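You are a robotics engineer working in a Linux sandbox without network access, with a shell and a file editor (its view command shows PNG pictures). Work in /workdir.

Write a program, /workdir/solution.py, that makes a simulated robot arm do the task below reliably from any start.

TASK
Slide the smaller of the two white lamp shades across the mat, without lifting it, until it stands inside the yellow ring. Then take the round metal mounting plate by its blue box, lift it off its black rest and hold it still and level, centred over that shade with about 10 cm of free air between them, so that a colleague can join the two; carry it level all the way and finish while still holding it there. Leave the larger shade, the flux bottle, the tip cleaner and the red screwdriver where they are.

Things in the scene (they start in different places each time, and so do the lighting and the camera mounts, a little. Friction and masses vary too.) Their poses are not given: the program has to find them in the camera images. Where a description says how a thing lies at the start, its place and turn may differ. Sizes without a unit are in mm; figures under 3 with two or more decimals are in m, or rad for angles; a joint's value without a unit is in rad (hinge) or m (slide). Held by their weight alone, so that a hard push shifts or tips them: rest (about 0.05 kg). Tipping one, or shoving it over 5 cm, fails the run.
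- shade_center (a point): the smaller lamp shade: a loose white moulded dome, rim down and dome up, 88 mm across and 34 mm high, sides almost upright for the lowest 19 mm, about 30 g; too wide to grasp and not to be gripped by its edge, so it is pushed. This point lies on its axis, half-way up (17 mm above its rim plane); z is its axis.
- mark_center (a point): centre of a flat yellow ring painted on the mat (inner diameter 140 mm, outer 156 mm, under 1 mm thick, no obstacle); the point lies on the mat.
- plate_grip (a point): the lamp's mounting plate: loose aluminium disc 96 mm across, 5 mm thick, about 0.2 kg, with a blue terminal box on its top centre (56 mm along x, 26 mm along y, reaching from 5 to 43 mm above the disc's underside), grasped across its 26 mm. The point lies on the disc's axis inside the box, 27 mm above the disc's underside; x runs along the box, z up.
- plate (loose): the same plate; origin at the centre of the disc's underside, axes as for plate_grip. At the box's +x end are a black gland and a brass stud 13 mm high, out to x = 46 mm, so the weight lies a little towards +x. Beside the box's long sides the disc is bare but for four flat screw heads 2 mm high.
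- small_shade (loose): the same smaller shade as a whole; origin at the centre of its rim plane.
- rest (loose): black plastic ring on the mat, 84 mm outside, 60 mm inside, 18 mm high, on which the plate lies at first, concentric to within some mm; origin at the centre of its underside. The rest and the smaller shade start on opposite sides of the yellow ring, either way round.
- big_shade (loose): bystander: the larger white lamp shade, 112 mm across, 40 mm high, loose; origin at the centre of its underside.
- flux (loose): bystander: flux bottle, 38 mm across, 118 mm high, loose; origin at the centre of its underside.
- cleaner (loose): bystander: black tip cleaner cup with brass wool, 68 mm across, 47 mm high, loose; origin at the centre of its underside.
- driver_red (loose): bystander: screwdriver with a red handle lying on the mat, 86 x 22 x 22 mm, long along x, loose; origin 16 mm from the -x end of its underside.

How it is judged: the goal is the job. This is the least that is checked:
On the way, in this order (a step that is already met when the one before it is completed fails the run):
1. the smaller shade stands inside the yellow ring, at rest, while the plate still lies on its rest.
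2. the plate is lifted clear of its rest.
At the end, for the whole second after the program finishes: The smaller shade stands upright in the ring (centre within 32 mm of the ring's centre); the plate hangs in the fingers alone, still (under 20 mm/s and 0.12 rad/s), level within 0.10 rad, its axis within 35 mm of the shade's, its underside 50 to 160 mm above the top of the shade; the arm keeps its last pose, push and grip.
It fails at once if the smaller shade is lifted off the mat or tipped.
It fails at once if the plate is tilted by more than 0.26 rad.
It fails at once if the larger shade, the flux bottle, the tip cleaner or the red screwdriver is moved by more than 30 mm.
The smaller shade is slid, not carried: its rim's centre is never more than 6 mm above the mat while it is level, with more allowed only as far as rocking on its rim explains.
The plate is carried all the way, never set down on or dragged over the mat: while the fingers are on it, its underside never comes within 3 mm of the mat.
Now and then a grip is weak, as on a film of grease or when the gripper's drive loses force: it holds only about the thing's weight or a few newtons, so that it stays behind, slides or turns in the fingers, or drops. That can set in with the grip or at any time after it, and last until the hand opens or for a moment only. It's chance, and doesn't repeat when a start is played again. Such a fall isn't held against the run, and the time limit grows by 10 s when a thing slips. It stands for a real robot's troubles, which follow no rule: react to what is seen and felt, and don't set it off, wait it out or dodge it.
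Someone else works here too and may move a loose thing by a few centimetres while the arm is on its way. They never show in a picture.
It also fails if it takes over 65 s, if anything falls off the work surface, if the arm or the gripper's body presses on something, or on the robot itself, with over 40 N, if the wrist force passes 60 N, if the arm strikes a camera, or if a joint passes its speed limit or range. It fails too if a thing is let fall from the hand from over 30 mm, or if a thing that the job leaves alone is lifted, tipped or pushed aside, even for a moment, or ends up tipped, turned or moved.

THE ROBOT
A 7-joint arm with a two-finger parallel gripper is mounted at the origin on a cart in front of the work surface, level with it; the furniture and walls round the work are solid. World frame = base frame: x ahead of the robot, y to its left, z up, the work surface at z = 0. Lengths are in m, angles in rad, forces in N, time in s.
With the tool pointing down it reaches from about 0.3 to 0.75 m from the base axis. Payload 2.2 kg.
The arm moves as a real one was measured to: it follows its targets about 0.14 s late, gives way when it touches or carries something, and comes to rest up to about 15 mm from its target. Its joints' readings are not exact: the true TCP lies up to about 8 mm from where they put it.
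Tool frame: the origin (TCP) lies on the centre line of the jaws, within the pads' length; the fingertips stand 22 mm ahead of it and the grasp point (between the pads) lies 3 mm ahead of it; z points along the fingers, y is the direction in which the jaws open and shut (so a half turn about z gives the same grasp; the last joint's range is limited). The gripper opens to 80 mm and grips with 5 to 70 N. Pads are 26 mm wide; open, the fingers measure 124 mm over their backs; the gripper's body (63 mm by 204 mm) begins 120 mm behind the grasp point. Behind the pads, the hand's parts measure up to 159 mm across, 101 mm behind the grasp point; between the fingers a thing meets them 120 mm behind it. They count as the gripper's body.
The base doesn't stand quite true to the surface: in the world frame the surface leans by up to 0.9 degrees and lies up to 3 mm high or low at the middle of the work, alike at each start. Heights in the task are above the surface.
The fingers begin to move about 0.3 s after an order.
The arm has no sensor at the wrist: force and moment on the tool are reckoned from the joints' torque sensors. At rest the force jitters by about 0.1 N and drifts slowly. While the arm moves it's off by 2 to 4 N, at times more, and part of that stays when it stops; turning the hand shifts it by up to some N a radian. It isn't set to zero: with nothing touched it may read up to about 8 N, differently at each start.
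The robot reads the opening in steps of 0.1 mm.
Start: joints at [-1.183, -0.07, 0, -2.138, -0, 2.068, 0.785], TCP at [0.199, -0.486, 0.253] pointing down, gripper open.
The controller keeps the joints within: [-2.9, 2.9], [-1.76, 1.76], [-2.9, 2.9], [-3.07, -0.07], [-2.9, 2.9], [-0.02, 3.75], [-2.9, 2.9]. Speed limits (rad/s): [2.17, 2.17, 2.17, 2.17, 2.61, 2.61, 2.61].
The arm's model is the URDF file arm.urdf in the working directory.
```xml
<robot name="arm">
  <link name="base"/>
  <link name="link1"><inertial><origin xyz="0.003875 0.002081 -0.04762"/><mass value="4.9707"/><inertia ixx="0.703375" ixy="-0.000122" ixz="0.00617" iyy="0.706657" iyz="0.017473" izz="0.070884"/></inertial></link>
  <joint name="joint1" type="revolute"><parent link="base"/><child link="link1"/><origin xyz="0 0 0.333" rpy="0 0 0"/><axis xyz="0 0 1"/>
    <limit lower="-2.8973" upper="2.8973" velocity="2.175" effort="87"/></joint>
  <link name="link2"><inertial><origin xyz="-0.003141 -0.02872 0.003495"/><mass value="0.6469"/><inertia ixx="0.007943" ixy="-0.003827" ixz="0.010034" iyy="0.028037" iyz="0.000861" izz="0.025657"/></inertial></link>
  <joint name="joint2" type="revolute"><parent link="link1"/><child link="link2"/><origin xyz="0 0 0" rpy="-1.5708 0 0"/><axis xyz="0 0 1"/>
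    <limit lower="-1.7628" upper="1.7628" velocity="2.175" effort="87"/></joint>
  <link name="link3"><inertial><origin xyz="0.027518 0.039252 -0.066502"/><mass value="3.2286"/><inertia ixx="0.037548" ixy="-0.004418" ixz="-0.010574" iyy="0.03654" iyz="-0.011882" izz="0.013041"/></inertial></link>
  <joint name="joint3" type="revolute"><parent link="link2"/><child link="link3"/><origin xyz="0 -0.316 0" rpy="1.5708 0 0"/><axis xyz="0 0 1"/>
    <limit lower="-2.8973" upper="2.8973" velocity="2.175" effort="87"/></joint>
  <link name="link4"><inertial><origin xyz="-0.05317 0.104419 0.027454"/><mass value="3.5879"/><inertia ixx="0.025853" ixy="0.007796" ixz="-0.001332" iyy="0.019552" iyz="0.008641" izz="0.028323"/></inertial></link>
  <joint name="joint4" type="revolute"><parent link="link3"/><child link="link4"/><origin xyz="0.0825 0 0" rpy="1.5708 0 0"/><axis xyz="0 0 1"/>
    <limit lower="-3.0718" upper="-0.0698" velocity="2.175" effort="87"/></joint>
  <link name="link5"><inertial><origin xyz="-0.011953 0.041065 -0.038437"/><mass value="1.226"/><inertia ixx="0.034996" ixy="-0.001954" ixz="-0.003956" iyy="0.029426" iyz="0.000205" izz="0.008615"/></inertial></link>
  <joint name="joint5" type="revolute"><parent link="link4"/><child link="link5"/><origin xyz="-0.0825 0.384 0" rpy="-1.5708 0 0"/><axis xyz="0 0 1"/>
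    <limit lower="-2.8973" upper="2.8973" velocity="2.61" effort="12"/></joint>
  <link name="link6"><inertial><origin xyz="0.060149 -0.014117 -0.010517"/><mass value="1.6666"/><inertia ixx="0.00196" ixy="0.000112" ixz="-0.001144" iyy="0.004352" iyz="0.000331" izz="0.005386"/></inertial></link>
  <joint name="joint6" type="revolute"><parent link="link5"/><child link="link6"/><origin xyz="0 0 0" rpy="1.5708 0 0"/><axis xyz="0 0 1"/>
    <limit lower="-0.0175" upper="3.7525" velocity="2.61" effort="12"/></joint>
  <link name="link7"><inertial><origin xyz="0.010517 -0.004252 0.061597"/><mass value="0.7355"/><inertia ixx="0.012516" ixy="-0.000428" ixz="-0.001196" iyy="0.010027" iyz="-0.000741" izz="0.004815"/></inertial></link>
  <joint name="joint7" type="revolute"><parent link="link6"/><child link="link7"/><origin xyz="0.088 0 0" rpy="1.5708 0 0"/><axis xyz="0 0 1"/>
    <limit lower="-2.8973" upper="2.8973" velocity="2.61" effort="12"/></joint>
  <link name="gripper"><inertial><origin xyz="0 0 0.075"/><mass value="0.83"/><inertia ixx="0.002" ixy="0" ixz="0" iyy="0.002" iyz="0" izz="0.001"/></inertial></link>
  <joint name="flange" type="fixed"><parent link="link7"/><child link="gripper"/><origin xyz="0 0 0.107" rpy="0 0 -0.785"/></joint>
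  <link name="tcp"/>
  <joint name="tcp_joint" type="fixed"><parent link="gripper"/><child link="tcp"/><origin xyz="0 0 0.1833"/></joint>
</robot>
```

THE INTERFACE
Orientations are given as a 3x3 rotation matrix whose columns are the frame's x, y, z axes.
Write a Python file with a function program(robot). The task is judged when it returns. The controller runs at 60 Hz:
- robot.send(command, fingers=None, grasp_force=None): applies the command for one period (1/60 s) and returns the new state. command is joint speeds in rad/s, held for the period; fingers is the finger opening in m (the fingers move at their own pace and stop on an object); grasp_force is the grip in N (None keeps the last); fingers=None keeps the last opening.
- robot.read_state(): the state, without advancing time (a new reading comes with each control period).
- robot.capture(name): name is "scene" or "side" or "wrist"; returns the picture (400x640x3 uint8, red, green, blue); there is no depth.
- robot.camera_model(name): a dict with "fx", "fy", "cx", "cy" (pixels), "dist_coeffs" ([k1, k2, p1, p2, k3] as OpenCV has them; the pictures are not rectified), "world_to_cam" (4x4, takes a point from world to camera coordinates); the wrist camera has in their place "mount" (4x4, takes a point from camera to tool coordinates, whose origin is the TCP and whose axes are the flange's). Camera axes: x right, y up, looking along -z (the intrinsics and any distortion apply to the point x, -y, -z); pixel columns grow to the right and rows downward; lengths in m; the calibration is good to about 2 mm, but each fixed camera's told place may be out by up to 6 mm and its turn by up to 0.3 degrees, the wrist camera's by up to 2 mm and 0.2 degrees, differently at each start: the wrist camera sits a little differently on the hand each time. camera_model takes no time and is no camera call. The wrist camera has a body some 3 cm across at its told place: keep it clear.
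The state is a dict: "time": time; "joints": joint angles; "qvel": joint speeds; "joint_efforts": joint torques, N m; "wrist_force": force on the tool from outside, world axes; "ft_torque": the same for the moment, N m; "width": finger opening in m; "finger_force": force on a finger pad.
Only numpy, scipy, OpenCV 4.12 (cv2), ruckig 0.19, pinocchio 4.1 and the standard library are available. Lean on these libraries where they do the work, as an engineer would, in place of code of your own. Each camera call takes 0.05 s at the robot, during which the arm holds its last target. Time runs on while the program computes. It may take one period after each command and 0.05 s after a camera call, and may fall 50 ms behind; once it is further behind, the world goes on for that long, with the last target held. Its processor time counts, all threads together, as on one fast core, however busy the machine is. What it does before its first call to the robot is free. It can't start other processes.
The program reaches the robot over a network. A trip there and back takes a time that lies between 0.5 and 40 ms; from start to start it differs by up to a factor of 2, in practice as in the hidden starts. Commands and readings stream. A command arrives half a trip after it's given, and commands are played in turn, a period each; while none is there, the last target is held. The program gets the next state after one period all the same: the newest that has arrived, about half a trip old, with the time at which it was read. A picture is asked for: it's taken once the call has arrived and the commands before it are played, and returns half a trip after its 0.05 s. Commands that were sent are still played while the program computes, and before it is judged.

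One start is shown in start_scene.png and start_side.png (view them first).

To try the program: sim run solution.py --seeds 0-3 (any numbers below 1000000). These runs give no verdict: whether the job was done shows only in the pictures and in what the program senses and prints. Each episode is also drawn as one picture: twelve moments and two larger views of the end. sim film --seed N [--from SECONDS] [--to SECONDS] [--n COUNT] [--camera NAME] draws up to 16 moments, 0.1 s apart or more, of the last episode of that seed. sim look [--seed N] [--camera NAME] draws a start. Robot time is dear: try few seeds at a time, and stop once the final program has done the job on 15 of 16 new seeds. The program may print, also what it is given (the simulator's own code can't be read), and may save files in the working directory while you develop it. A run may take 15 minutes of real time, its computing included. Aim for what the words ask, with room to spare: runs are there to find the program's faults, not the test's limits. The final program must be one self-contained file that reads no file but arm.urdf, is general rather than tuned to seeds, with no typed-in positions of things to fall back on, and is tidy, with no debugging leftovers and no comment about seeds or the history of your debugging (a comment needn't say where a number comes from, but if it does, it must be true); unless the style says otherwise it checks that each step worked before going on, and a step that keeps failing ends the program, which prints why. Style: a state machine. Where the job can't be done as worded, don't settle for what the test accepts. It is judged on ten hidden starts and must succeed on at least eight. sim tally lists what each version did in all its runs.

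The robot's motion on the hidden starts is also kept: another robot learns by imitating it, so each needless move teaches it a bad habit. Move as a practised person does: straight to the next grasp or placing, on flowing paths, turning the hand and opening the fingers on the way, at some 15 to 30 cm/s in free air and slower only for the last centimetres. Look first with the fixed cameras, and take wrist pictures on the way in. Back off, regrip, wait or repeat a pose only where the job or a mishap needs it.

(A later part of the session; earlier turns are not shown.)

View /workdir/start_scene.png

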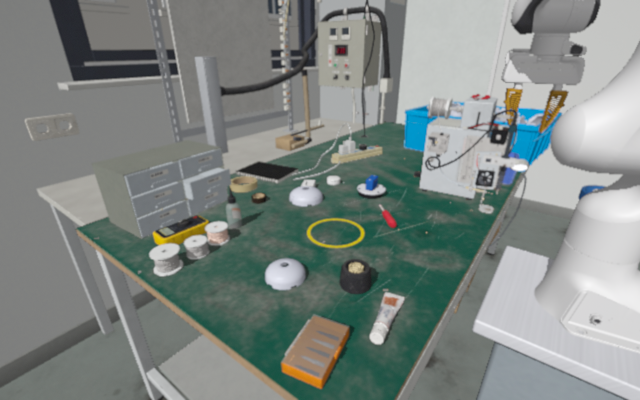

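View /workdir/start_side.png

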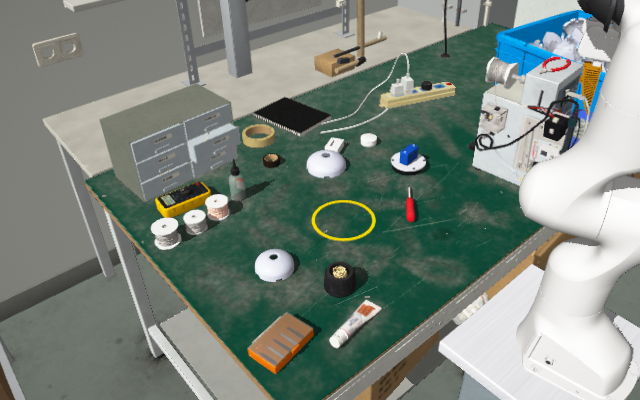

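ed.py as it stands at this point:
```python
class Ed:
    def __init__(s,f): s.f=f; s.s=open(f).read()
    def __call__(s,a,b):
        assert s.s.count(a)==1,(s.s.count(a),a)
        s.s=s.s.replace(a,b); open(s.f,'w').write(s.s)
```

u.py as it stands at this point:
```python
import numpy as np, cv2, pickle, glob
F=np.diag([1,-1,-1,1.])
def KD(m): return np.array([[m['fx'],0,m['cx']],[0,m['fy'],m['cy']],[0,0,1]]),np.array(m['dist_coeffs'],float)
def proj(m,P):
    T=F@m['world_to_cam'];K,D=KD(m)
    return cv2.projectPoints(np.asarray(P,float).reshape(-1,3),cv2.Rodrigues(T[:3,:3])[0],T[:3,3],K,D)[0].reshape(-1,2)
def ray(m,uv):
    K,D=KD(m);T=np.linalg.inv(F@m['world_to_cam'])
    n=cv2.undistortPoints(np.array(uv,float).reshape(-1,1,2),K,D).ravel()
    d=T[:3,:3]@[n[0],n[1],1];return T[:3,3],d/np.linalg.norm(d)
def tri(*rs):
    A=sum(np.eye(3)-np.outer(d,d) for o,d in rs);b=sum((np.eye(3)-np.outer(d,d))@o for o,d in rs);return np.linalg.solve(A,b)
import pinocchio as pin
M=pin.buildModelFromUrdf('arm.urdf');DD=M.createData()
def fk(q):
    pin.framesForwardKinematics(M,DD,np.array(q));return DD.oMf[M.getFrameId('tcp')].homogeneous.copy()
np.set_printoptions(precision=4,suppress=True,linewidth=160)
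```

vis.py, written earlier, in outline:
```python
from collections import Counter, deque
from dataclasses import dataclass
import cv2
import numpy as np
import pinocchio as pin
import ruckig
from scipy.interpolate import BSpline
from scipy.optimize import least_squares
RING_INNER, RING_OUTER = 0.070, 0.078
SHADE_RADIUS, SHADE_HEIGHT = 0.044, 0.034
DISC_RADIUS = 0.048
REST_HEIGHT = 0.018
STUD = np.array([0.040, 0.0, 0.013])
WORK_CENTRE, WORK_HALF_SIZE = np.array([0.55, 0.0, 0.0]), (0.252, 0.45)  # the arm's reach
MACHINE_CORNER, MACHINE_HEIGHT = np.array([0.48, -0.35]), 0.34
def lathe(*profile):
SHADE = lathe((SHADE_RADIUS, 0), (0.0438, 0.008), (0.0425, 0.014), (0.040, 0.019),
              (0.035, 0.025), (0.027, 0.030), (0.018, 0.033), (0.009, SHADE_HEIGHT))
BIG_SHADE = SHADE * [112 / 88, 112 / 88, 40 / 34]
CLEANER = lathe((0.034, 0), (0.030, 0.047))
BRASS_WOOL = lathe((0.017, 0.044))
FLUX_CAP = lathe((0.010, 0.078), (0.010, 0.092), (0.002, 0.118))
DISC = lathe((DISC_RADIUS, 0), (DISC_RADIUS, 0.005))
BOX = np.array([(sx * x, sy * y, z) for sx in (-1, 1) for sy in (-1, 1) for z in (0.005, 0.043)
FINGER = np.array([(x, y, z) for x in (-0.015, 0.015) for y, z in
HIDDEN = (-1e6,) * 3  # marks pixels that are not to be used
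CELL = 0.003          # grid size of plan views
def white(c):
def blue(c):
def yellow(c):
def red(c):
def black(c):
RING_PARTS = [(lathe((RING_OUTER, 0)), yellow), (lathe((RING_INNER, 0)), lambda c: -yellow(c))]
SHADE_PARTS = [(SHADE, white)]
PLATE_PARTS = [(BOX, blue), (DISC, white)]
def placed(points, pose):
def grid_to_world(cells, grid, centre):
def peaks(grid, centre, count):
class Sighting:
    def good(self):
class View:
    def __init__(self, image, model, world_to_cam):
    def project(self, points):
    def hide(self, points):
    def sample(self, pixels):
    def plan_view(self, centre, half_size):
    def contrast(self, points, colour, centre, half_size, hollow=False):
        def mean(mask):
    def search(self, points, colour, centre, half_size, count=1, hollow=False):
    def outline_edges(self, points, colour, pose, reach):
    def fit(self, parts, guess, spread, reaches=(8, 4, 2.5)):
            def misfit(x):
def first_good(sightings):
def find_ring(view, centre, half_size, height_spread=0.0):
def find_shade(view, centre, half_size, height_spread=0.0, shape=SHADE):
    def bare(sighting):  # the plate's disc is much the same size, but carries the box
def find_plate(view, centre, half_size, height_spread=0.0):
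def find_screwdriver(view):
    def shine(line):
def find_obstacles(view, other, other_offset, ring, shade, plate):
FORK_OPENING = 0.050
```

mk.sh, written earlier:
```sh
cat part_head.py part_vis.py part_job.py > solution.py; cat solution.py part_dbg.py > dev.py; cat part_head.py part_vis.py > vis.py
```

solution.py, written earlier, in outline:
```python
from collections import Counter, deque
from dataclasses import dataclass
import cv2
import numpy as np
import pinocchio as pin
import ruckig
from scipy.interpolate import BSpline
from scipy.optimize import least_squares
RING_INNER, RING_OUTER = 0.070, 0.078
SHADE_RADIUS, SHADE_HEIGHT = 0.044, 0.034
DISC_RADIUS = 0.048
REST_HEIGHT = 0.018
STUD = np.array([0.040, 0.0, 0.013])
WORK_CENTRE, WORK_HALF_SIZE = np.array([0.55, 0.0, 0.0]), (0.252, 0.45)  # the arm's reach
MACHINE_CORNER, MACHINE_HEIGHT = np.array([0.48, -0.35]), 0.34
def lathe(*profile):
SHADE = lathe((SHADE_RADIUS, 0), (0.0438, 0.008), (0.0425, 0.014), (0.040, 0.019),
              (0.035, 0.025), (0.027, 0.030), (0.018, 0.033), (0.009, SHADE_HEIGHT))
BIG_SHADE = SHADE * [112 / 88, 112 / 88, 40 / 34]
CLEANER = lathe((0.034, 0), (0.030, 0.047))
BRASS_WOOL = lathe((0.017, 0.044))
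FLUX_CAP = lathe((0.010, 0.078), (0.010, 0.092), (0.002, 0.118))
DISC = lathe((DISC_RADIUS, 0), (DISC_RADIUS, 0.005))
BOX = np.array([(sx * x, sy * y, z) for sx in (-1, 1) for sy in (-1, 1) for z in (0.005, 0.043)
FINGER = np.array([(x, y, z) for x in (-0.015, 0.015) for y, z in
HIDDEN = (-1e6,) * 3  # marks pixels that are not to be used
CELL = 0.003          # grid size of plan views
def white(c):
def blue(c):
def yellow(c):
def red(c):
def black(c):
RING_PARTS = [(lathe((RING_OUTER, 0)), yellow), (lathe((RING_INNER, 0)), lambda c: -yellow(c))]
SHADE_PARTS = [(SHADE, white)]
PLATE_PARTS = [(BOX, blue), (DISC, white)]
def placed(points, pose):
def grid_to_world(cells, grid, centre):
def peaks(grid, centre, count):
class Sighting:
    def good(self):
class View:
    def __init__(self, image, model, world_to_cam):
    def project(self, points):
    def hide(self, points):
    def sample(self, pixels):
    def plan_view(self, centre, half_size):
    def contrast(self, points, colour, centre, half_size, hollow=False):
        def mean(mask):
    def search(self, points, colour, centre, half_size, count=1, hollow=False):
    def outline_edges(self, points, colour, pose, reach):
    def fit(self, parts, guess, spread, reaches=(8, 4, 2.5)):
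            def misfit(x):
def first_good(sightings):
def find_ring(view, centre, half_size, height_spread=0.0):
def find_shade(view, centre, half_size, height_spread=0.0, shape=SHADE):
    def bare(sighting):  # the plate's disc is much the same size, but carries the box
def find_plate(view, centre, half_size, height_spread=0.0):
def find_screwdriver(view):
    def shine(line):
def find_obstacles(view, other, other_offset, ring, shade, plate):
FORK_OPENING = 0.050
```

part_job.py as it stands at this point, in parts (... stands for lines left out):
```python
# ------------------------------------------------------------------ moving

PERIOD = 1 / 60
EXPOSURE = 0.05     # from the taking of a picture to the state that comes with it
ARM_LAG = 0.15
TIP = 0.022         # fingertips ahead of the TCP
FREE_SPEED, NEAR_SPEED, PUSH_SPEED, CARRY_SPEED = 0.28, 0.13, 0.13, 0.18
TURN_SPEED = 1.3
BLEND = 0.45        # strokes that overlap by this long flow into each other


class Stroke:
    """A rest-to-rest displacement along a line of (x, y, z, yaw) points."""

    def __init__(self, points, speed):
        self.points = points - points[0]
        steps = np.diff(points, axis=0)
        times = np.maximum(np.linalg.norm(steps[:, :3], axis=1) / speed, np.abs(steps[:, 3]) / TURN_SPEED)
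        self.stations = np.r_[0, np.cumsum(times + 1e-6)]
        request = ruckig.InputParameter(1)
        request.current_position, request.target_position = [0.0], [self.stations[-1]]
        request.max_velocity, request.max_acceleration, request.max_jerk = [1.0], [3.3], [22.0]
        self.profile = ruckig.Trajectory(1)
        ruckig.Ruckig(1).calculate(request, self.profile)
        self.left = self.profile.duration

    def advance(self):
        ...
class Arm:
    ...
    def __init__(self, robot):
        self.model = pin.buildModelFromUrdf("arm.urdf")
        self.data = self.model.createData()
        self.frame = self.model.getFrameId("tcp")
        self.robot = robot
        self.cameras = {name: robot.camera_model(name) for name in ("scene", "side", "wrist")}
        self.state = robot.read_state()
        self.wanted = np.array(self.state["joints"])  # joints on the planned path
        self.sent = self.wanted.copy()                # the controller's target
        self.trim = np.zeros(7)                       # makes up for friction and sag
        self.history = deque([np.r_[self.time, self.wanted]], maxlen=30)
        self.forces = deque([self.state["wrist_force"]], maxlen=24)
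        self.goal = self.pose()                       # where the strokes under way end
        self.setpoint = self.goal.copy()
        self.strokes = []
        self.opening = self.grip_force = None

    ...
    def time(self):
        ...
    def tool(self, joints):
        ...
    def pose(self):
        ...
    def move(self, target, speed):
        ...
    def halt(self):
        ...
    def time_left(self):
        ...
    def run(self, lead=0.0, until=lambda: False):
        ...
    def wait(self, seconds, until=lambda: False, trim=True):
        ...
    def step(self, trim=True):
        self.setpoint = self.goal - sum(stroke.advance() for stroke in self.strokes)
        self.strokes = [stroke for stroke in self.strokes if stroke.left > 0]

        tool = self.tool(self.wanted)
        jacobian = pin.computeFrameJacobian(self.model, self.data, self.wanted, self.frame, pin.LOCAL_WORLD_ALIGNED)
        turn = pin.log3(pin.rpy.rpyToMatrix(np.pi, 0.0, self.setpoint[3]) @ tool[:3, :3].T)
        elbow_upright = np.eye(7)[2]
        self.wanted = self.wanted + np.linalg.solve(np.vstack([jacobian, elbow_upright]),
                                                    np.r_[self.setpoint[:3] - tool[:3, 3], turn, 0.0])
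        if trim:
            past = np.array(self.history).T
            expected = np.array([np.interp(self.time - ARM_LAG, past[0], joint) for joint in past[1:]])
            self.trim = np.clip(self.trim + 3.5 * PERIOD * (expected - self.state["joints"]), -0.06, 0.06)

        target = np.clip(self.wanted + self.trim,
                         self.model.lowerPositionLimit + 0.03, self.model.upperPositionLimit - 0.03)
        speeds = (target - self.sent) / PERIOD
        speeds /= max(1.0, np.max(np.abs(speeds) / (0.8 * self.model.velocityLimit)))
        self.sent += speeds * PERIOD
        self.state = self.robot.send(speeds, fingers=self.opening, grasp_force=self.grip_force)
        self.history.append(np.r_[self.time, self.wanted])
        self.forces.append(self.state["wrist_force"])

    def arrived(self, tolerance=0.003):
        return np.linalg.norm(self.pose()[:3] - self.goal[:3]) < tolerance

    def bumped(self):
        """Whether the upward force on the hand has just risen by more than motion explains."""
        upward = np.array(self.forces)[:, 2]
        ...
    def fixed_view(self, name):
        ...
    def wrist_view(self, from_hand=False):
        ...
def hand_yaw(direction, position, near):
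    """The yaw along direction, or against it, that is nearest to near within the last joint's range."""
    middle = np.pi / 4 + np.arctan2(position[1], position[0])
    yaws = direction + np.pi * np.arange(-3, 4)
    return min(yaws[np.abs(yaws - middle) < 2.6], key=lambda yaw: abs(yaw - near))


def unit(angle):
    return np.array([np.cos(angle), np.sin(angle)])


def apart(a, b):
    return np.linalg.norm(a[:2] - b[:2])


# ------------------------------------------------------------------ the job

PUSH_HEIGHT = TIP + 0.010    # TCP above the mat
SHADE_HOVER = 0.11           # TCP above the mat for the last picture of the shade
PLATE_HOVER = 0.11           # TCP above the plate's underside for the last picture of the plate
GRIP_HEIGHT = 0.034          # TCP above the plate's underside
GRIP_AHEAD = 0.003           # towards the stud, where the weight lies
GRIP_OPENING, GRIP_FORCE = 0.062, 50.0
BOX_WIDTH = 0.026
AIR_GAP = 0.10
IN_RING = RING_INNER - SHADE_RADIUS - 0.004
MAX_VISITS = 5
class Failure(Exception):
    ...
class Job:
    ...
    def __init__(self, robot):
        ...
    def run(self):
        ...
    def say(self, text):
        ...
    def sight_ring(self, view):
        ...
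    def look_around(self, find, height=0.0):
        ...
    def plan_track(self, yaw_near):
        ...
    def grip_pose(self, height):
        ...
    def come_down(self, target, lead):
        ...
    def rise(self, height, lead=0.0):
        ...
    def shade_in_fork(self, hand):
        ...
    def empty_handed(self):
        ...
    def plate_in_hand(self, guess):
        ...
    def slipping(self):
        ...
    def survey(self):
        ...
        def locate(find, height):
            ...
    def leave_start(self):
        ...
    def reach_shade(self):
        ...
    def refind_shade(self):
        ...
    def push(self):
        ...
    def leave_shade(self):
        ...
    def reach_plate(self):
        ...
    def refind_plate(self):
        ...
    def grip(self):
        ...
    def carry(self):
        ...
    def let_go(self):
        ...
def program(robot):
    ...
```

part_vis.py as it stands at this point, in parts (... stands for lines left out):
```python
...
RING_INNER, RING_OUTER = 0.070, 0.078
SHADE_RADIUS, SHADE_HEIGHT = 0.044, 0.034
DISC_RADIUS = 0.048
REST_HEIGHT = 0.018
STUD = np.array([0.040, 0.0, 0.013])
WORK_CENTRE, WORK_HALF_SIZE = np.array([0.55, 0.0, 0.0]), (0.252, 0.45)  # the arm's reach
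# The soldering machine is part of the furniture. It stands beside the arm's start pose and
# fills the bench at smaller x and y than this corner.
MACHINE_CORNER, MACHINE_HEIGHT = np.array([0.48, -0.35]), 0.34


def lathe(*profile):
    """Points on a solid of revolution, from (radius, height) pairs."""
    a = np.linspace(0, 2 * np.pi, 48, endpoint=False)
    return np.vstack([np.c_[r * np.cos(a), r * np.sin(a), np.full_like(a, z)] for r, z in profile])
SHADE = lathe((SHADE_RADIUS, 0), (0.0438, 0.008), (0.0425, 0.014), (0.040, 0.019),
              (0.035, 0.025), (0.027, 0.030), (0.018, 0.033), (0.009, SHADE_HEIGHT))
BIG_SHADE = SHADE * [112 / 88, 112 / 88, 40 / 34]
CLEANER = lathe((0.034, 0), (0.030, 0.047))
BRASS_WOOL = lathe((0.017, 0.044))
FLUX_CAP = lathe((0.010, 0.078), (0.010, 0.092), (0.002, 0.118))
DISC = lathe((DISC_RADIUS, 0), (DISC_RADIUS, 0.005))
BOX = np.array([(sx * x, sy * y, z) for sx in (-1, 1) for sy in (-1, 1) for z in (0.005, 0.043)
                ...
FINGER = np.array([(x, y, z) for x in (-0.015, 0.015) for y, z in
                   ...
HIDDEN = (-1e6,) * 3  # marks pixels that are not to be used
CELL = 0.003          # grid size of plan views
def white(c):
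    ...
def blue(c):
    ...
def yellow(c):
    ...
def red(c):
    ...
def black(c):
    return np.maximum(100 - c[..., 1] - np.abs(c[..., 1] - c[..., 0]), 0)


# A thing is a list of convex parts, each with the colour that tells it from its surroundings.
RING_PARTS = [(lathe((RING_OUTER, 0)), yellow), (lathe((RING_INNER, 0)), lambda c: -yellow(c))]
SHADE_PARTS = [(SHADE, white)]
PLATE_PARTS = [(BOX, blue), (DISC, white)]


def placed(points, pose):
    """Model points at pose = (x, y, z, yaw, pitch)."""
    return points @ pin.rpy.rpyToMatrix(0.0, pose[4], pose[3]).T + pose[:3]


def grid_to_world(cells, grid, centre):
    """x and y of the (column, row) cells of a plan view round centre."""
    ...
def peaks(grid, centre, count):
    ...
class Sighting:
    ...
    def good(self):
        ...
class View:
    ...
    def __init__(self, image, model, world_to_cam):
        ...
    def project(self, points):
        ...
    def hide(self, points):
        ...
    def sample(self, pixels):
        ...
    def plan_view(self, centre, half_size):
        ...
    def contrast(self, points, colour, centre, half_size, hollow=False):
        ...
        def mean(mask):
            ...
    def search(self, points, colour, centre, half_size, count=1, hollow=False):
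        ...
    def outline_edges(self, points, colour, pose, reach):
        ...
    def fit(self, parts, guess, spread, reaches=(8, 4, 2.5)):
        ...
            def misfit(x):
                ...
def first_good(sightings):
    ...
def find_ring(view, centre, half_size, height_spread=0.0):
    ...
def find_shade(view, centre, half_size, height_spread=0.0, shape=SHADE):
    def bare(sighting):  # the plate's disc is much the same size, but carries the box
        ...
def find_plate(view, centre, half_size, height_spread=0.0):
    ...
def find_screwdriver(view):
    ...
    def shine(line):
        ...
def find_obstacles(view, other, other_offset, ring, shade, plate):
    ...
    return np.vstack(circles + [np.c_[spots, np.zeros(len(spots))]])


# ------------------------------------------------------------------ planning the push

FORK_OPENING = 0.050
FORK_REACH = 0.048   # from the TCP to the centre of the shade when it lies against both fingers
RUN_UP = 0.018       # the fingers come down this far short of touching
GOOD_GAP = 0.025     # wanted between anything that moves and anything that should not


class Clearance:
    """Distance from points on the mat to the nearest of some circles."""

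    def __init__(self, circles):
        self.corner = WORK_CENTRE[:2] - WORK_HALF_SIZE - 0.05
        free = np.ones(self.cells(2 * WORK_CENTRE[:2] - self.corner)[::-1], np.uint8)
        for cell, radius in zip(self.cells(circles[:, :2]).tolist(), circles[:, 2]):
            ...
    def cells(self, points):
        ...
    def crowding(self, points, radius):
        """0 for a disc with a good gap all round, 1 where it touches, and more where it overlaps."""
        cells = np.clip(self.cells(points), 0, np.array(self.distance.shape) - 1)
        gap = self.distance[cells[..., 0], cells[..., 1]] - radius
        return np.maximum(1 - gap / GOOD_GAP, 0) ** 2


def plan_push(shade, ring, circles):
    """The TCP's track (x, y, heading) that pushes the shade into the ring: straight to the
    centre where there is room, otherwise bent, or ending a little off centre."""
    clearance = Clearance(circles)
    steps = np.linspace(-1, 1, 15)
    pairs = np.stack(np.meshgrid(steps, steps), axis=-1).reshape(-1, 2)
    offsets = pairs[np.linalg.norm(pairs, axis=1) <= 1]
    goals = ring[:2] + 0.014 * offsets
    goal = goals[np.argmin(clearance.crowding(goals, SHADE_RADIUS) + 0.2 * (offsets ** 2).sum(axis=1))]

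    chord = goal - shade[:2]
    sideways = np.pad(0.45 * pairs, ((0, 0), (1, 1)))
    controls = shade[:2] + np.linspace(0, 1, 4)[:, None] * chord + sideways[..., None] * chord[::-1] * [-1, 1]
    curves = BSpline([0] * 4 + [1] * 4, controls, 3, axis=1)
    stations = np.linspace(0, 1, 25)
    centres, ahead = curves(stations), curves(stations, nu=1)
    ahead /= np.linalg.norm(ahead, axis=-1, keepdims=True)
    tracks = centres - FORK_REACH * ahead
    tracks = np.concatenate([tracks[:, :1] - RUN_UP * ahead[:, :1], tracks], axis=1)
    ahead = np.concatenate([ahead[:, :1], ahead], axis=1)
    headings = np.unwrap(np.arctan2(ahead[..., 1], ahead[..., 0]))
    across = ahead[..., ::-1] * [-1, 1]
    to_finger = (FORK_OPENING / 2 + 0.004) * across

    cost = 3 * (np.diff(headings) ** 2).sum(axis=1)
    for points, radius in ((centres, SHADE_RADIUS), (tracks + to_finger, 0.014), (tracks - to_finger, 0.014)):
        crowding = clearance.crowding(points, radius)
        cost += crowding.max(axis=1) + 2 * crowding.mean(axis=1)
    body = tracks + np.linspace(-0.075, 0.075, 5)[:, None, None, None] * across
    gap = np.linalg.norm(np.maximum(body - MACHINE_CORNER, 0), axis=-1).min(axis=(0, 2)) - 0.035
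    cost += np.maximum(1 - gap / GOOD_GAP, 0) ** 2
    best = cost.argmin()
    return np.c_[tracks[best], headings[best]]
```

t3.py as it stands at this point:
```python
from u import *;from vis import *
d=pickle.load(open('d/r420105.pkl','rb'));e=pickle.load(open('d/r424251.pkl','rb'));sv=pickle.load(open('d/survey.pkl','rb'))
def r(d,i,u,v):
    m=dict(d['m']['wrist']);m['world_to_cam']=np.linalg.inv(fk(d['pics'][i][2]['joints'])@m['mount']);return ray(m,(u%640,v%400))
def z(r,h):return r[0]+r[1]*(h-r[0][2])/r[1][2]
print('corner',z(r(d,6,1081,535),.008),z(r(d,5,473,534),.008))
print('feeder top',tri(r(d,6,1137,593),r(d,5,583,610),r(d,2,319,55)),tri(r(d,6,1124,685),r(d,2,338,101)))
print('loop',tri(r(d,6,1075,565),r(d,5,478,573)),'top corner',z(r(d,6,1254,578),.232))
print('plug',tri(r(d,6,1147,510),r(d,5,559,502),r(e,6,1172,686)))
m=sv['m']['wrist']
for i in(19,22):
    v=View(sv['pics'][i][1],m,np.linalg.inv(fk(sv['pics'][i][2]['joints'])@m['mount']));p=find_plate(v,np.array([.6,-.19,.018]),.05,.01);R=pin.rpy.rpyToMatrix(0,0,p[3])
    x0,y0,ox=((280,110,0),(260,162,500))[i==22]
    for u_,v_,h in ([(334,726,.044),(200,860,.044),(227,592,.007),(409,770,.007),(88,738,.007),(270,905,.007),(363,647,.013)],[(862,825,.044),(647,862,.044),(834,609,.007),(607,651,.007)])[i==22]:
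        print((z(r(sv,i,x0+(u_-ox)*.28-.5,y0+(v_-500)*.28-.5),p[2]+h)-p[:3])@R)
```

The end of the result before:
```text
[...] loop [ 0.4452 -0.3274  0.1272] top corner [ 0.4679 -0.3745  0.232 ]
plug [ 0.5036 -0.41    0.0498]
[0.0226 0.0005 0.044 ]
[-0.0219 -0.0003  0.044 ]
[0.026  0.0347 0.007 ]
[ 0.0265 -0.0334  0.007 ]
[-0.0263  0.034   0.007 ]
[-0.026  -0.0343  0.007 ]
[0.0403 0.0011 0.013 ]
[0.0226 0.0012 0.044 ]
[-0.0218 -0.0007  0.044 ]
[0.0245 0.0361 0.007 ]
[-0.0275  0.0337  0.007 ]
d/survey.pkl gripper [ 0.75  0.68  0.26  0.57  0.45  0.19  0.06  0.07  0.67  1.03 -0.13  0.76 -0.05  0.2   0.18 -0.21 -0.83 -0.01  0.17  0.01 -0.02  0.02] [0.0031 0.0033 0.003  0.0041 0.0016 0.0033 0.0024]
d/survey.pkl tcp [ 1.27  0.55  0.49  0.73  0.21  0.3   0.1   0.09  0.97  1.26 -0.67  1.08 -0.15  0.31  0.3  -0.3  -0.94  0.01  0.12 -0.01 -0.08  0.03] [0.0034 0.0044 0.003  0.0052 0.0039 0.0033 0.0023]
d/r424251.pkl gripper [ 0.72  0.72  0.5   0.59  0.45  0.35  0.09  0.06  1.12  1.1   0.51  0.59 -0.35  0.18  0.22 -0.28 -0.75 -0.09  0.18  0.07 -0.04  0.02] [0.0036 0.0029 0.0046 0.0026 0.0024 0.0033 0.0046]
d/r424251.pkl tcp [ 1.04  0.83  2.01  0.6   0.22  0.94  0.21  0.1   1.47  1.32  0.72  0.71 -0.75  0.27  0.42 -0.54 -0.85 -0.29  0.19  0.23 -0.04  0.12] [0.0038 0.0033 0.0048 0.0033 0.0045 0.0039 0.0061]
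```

```bash
cd /workdir; python3 - <<'E'
from ed import Ed
rep=Ed('part_job.py')
rep('''BLEND = 0.45        # strokes that overlap by this long flow into each other
''','''BLEND = 0.45        # strokes that overlap by this long flow into each other

# The arm follows its target like a mass on springs, at the joints and at the flange.
# These figures were fitted to recorded moves.
JOINT_STIFFNESS, FLANGE_STIFFNESS = np.diag([30, 22, 37, 19, 26, 19, 7.5]), np.diag([280] * 3 + [6] * 3)
JOINT_DAMPING, FLANGE_DAMPING = np.diag([2.3, 3.5, 2.9, 2.9, 1.7, 1.2, 0.6]), np.diag([17] * 3 + [0.5] * 3)
JOINT_FRICTION = np.array([0.8, 1.0, 0.0, 0.65, 0.0, 0.2, 0.2])
''')
rep('''        self.trim = np.zeros(7)                       # makes up for friction and sag
''','''        self.trim = np.zeros(7)                       # makes up for what the spring model misses
        self.recent = deque([self.wanted] * 11, maxlen=11)
''')
rep('''self.wanted + self.trim,
''','''self.leading_target() + self.trim,
''')
rep('''        if trim:
''','''        self.recent.append(self.wanted)
        if trim:
''')
rep("3.5 * PERIOD","TRIM_RATE * PERIOD")
rep("ARM_LAG = 0.15\n","ARM_LAG = 0.15\nTRIM_RATE = 2.5\n")
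rep('''    def arrived(''','''    def leading_target(self):
        """The target whose springs pull the arm along the planned path."""
        early, joints, late = self.recent[0], self.recent[5], self.recent[10]
        speed = (late - early) / (10 * PERIOD)
        acceleration = (late - 2 * joints + early) / (5 * PERIOD) ** 2
        jacobian = pin.computeFrameJacobian(self.model, self.data, joints, self.model.getFrameId("gripper"),
                                            pin.LOCAL_WORLD_ALIGNED)
        torque = (pin.crba(self.model, self.data, joints) @ acceleration
                  + (JOINT_DAMPING + jacobian.T @ FLANGE_DAMPING @ jacobian) @ speed
                  + JOINT_FRICTION * self.sliding(speed))
        return joints + np.linalg.solve(JOINT_STIFFNESS + jacobian.T @ FLANGE_STIFFNESS @ jacobian, torque)

    def sliding(self, speed):
        return np.tanh(speed / 0.03)

    def arrived(''')
E
sh mk.sh; cat > osim.py <<'E'
from u import *;import solution as S
class R:
    def __init__(s,fs,dl):
        s.q=np.array([-1.183,-.07,0,-2.138,0,2.068,.785]);s.v=np.zeros(7);s.u=s.q.copy();s.t=0;s.buf=[s.u.copy()]*dl;s.f=np.array([.9,1.05,.6,.68,.4,.2,.2])*fs;s.log=[]
    def camera_model(s,n):return {}
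    def read_state(s):return dict(time=s.t,joints=s.q.copy(),wrist_force=np.zeros(3))
    def send(s,c,**k):
        s.u=s.u+c/60;s.buf.append(s.u);u=s.buf.pop(0)
        J=pin.computeFrameJacobian(M,DD,s.q,M.getFrameId('gripper'),pin.LOCAL_WORLD_ALIGNED);K=S.JOINT_STIFFNESS+J.T@S.FLANGE_STIFFNESS@J;D=S.JOINT_DAMPING+J.T@S.FLANGE_DAMPING@J;Mm=pin.crba(M,DD,s.q)+.08*np.eye(7)
        for i in range(8):
            h=1/480;s.v=np.linalg.solve(Mm+h*(D+np.diag(s.f/(np.abs(s.v)+1e-3))),Mm@s.v+h*(K@(u-s.q)+[.2,.8,0,-.17,0,0,0]));s.q=s.q+h*s.v
        s.t+=1/60;s.log.append(np.r_[s.t,fk(s.q)[:3,3],a.setpoint[:3],c]);return s.read_state()
lt=S.Arm.leading_target
for name,ki in(('none',3.5),('ff',1.5),('ff',2.5),('ff',3.5)):
  for fs,dl in((1,3),(.7,2),(1.4,5)):
    S.Arm.leading_target=lt if name=='ff' else lambda s:s.wanted;S.TRIM_RATE=ki
    r=R(fs,dl);a=S.Arm(r)
    def cap():
        for i in range(4):a.state=r.send(np.zeros(7))
        a.history.append(np.r_[a.time,a.wanted])
    a.move(a.goal+[0,0,.15,0],.28);a.run(.45);a.move([.36,-.22,.4,0],.28);a.run(.45);cap();a.move([.5,.33,.11,1.8],.28);a.run(.25);cap();a.move([.5,.33,.036,1.8],.13);a.run(.15);t0=a.time
    a.move([.54,.1,.036,1.8],.13);a.run(1.3);cap();a.run();a.wait(.5)
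    L=np.array(r.log);e=L[:,1:4]-np.array([np.interp(L[:,0]-.15,L[:,0],L[:,4+i]) for i in range(3)]).T;k=L[:,0]>t0
    print(name,ki,fs,dl,(np.abs(e).max(0)*1e3).round(1),(e[k].min(0)*1e3).round(1),(e[k].max(0)*1e3).round(1),(e[-1]*1e3).round(1),np.abs(L[:,7:]).max().round(2))
E
python3 osim.py
```

```text
none 3.5 1 3 [11.9 14.5 26.1] [ -5.1 -14.5 -13.6] [10.8 12.4  6.9] [ 0.1 -0.   1. ] 0.74
none 3.5 0.7 2 [12.3 11.5 23.3] [ -7.4 -11.5 -15.7] [11.7  8.1 11.2] [-0.4  4.3  0.5] 0.73
none 3.5 1.4 5 [19.5 17.9 37.9] [-11.7 -17.9 -23.9] [19.5 13.3 12.9] [-1.  -1.7  2. ] 0.83
ff 1.5 1 3 [7.4 8.7 5.6] [-1.5 -5.7 -1.5] [1.1 3.9 2. ] [ 1.1  2.4 -0.8] 1.74
ff 1.5 0.7 2 [ 7.4 12.2  7.7] [-1.9 -5.6 -0.8] [1.2 4.6 6. ] [ 1.2  3.4 -0.8] 1.74
ff 1.5 1.4 5 [ 4.4  9.8 10.4] [-2.8 -7.1 -4.8] [ 2.3  9.2 -0.1] [ 1.1 -0.8 -0.8] 1.74
ff 2.5 1 3 [6.7 8.6 4.8] [-2.2 -4.8 -3.2] [1.1 4.7 2.9] [ 1.1  1.7 -0.7] 1.74
ff 2.5 0.7 2 [ 6.5 11.5  7.7] [-3.7 -3.9 -2.6] [1.7 5.4 6. ] [ 1.1  2.6 -1.1] 1.74
ff 2.5 1.4 5 [ 5.2 11.  11.7] [ -3.8 -11.   -4.9] [1.9 8.9 1.5] [ 0.7  0.9 -0.3] 1.74
ff 3.5 1 3 [6.1 9.3 4.7] [-4.2 -3.4 -4.5] [5.  4.4 4.6] [ 1.5  1.5 -0.4] 1.74
ff 3.5 0.7 2 [ 6.3 11.6  9.1] [-2.7 -7.  -3.1] [5.1 6.4 8.5] [ 0.2  1.  -1.3] 1.74
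ff 3.5 1.4 5 [ 7.6 13.6 14.4] [ -5.2 -13.6  -7.3] [ 4.1 10.7  4.7] [ 0.   0.2 -0.1] 1.74
```

```bash
cd /workdir; python3 - <<'E'
from ed import Ed
rep=Ed('part_vis.py')
rep("np.array([0.48, -0.35]), 0.34","np.array([0.47, -0.338]), 0.34")
s=rep.s;a=s.index("def plan_push")
rep(s[a:],'''def unit(angle):
    return np.stack([np.cos(angle), np.sin(angle)], axis=-1)


def machine_gap(places, yaws):
    """Distance from the gripper's body to the soldering machine, negative where they overlap."""
    to_corner = MACHINE_CORNER - places
    ahead, across = unit(yaws), unit(yaws + np.pi / 2)
    gaps = [(-to_corner - BODY_HALF_DEPTH * np.abs(ahead) - BODY_HALF_WIDTH * np.abs(across)).max(axis=-1)]
    for axis, half in ((ahead, BODY_HALF_DEPTH), (across, BODY_HALF_WIDTH)):
        faces_corner = axis.prod(axis=-1) > 0
        gaps.append(np.where(faces_corner, -(to_corner * np.abs(axis)).sum(axis=-1) - half, -1))
    return np.max(gaps, axis=0)


def plan_push(shade, ring, circles, present_yaw=None):
    """The TCP's track (x, y, heading) that pushes the shade into the ring: straight to the
    centre where there is room, otherwise bent, or ending a little off centre."""
    clearance = Clearance(circles)
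    offsets = np.mgrid[-1:1:15j, -1:1:15j].reshape(2, -1).T
    offsets = offsets[np.linalg.norm(offsets, axis=1) <= 1]
    goals = ring[:2] + 0.013 * offsets
    goal = goals[np.argmin(clearance.crowding(goals, SHADE_RADIUS) + 0.2 * (offsets ** 2).sum(axis=1))]

    # Candidates are Bezier curves that leave and arrive at various angles to the chord.
    chord = goal - shade[:2]
    bearing, length = np.arctan2(chord[1], chord[0]), np.linalg.norm(chord)
    leave, arrive, sweep = np.mgrid[-1.5:1.5:25j, -1.2:1.2:9j, 0.33:0.66:2j].reshape(3, -1)
    controls = np.stack(np.broadcast_arrays(0, sweep * np.exp(1j * leave), 1 - 0.33 * np.exp(1j * arrive), 1), axis=1)
    curves = BSpline([0] * 4 + [1] * 4, controls, 3, axis=1)
    stations = np.linspace(0, 1, 25)
    along = curves(stations) * length * np.exp(1j * bearing)
    centres = shade[:2] + np.stack([along.real, along.imag], axis=-1)
    bends = np.angle(curves(stations, nu=1))
    headings = bearing + bends - FORK_SKEW * np.tanh(bends / FORK_SKEW)
    tracks = centres - FORK_REACH * unit(headings)
    tracks = np.concatenate([tracks[:, :1] - RUN_UP * unit(headings[:, :1]), tracks], axis=1)
    headings = np.concatenate([headings[:, :1], headings], axis=1)
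    to_finger = (FORK_OPENING / 2 + 0.004) * unit(headings + np.pi / 2)

    cost = 3 * (np.diff(bends) ** 2).sum(axis=1)
    for points, radius in ((centres, SHADE_RADIUS), (tracks + to_finger, 0.014), (tracks - to_finger, 0.014)):
        crowding = clearance.crowding(points, radius)
        cost += crowding.max(axis=1) + 2 * crowding.mean(axis=1)
    cost += 4 * np.maximum(1 - machine_gap(tracks, headings).min(axis=1) / 0.015, 0) ** 2
    if present_yaw is not None:
        cost += 0.5 * np.sin(headings[:, 0] - present_yaw) ** 2
    best = cost.argmin()
    return np.c_[tracks[best], headings[best]]


''')
rep('''RUN_UP = 0.018 ''','''FORK_SKEW = 0.25     # the shade stays between the fingers when pushed this far askew
RUN_UP = 0.015 ''')
rep('''should not

''','''should not
BODY_HALF_DEPTH, BODY_HALF_WIDTH = 0.032, 0.102

''')
rep('''(DISC, white)]
''','''(DISC, white)]
SCREW_PARTS = ([(lathe((0.003, 0.044)) + [x, 0, 0], lambda c: -blue(c)) for x in (-0.022, 0.022)]
               + [(lathe((0.0035, 0.007)) + [0.026, y, 0], lambda c: -white(c)) for y in (-0.034, 0.034)])
''')
rep=Ed('part_job.py')
rep('''def unit(angle):
    return np.array([np.cos(angle), np.sin(angle)])


''','')
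rep('''    def sliding(self, speed):
        return np.tanh(speed / 0.03)

''','')
rep("self.sliding(speed))","sliding)")
rep('''** 2
        jacobian''','''** 2
        sliding = np.tanh(np.diff(self.recent, axis=0) / PERIOD / 0.03).mean(axis=0)
        jacobian''')
rep("[3.3], [22.0]","[3.3], [14.0]")
rep("BLEND = 0.45 ","BLEND = 0.5  ")
rep("TRIM_RATE = 2.5","TRIM_RATE = 2.0")
E
sh mk.sh; python3 osim.py | grep -v none; python3 tv2.py | head -60 | awk '{print}' | sed -n '1p;10p;13p;23p;36p;52p;56p;60p'
cat > t4.py <<'E'
from u import *;from vis import *;import time
d=pickle.load(open('d/r424251.pkl','rb'));m=d['m']['wrist']
for i in(7,8,9,10):
  for g in([0,0,-.034,0,0],[0,0,-.025,0,0],[-.004,0,-.031,0,.12],[-.004,0,-.031,0,-.12]):
    n,im,a,b=d['pics'][i];v=View(im,m,np.linalg.inv(F@m['mount']));t=time.time()
    for e in(-1,1):v.hide((FINGER+[0,a['width']/2,0])*[1,e,-1])
    s=v.fit(PLATE_PARTS+SCREW_PARTS,g,(0.01, 0.005, 0.01, 0.1, 0.2),(10,5,2.5));print(i,s,time.time()-t)
E
python3 t4.py
```

View /workdir/m.png

```text
ff 1.5 1 3 [6.5 8.2 5.6] [-1.7 -4.9 -0.9] [1.2 3.7 1.9] [ 1.1  2.5 -0.8] 0.69
ff 1.5 0.7 2 [ 7.1 11.7  8. ] [-1.3 -5.  -0.8] [1.5 4.9 4.9] [ 1.2  3.4 -0.8] 0.67
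ff 1.5 1.4 5 [ 4.5  9.4 10. ] [-2.8 -6.5 -4.8] [2.2 8.2 0.1] [ 1.1 -0.5 -0.8] 0.74
ff 2.5 1 3 [5.7 7.9 4.9] [-1.6 -4.2 -2.3] [1.4 4.5 1.9] [ 1.   1.7 -0.8] 0.69
ff 2.5 0.7 2 [ 6.5 10.8  7.6] [-2.2 -4.2 -1.2] [1.6 5.7 6.2] [ 0.8  2.2 -1.2] 0.66
ff 2.5 1.4 5 [ 4.9  9.3 10.8] [-3.8 -9.3 -4.1] [1.9 7.9 1.6] [ 0.7  0.9 -0.4] 0.76
ff 3.5 1 3 [5.1 8.2 6. ] [-2.9 -4.2 -3.2] [3.3 5.3 3.2] [ 0.1  0.6 -1.1] 0.68
ff 3.5 0.7 2 [ 6.1 10.3 10.6] [-1.4 -6.6 -4.6] [ 3.4  6.6 10.6] [ 0.3  0.3 -0.9] 0.64
ff 3.5 1.4 5 [ 6.5 11.  13.1] [ -5.9 -11.   -7. ] [4.3 9.9 5. ] [ 0.   0.2 -0.3] 0.78
0 [ 0.734 -0.046] [0.427 0.201] 3715 [-90. -90. -90.] 0.114 0.012
9 [ 0.7416 -0.0447] [0.373 0.165] 3561 [10. 72. 73.] 0.096 0.010
12 [ 0.7513 -0.0477] [0.4   0.174] 3380 [-55. -71. -76.] 0.096 0.010
22 [ 0.7125 -0.0415] [0.421 0.243] 3178 [ 72. 101. 121.] 0.091 0.010
35 [ 0.7346 -0.0271] [0.379 0.192] 3856 [72. 87. 92.] 0.091 0.011
51 [ 0.7267 -0.0026] [0.373 0.204] 3658 [69. 78. 83.] 0.091 0.010
55 [0.7308 0.0004] [0.412 0.18 ] 3367 [54. 90. 95.] 0.092 0.010
59 [ 0.7118 -0.0428] [0.343 0.114] 3601 [12. 87. 89.] 0.096 0.011
7 Sighting(pose=array([-0.003 ,  0.0001, -0.0313, -0.0087,  0.0063]), match=np.float64(0.9419795221843004), visible=np.float64(0.8138888888888889)) 0.016803741455078125
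7 Sighting(pose=array([-0.003 ,  0.0001, -0.0313, -0.0087,  0.0063]), match=np.float64(0.9419795221843004), visible=np.float64(0.8138888888888889)) 0.014653205871582031
7 Sighting(pose=array([-0.003 ,  0.0001, -0.0313, -0.0087,  0.0064]), match=np.float64(0.9385665529010239), visible=np.float64(0.8138888888888889)) 0.015250444412231445
7 Sighting(pose=array([-0.003 ,  0.0001, -0.0314, -0.0087,  0.0061]), match=np.float64(0.9385665529010239), visible=np.float64(0.8138888888888889)) 0.015187263488769531
8 Sighting(pose=array([-0.003 ,  0.0001, -0.0314, -0.0088,  0.0055]), match=np.float64(0.9385665529010239), visible=np.float64(0.8138888888888889)) 0.014254331588745117
8 Sighting(pose=array([-0.003 ,  0.0001, -0.0314, -0.0088,  0.0055]), match=np.float64(0.9385665529010239), visible=np.float64(0.8138888888888889)) 0.015020608901977539
8 Sighting(pose=array([-0.003 ,  0.0001, -0.0314, -0.0088,  0.0055]), match=np.float64(0.9385665529010239), visible=np.float64(0.8138888888888889)) 0.013931751251220703
8 Sighting(pose=array([-0.003 ,  0.0001, -0.0314, -0.0088,  0.0054]), match=np.float64(0.9385665529010239), visible=np.float64(0.8138888888888889)) 0.016168832778930664
9 Sighting(pose=array([-0.003 ,  0.0001, -0.0313, -0.0087,  0.0063]), match=np.float64(0.9112627986348123), visible=np.float64(0.8138888888888889)) 0.014811515808105469
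9 Sighting(pose=array([-0.003 ,  0.0001, -0.0313, -0.0087,  0.0064]), match=np.float64(0.9112627986348123), visible=np.float64(0.8138888888888889)) 0.014221668243408203
9 Sighting(pose=array([-0.003 ,  0.0001, -0.0313, -0.0087,  0.0064]), match=np.float64(0.9112627986348123), visible=np.float64(0.8138888888888889)) 0.014957904815673828
9 Sighting(pose=array([-0.003 ,  0.0001, -0.0313, -0.0087,  0.0062]), match=np.float64(0.9112627986348123), visible=np.float64(0.8138888888888889)) 0.016500234603881836
10 Sighting(pose=array([-0.003 ,  0.0001, -0.0314, -0.0091,  0.0064]), match=np.float64(0.9112627986348123), visible=np.float64(0.8138888888888889)) 0.015406370162963867
10 Sighting(pose=array([-0.003 ,  0.0001, -0.0313, -0.0091,  0.0064]), match=np.float64(0.9112627986348123), visible=np.float64(0.8138888888888889)) 0.015501976013183594
10 Sighting(pose=array([-0.003 ,  0.0001, -0.0313, -0.0091,  0.0064]), match=np.float64(0.9112627986348123), visible=np.float64(0.8138888888888889)) 0.015470504760742188
10 Sighting(pose=array([-0.003 ,  0.0001, -0.0314, -0.0091,  0.0062]), match=np.float64(0.9112627986348123), visible=np.float64(0.8138888888888889)) 0.017442941665649414
```

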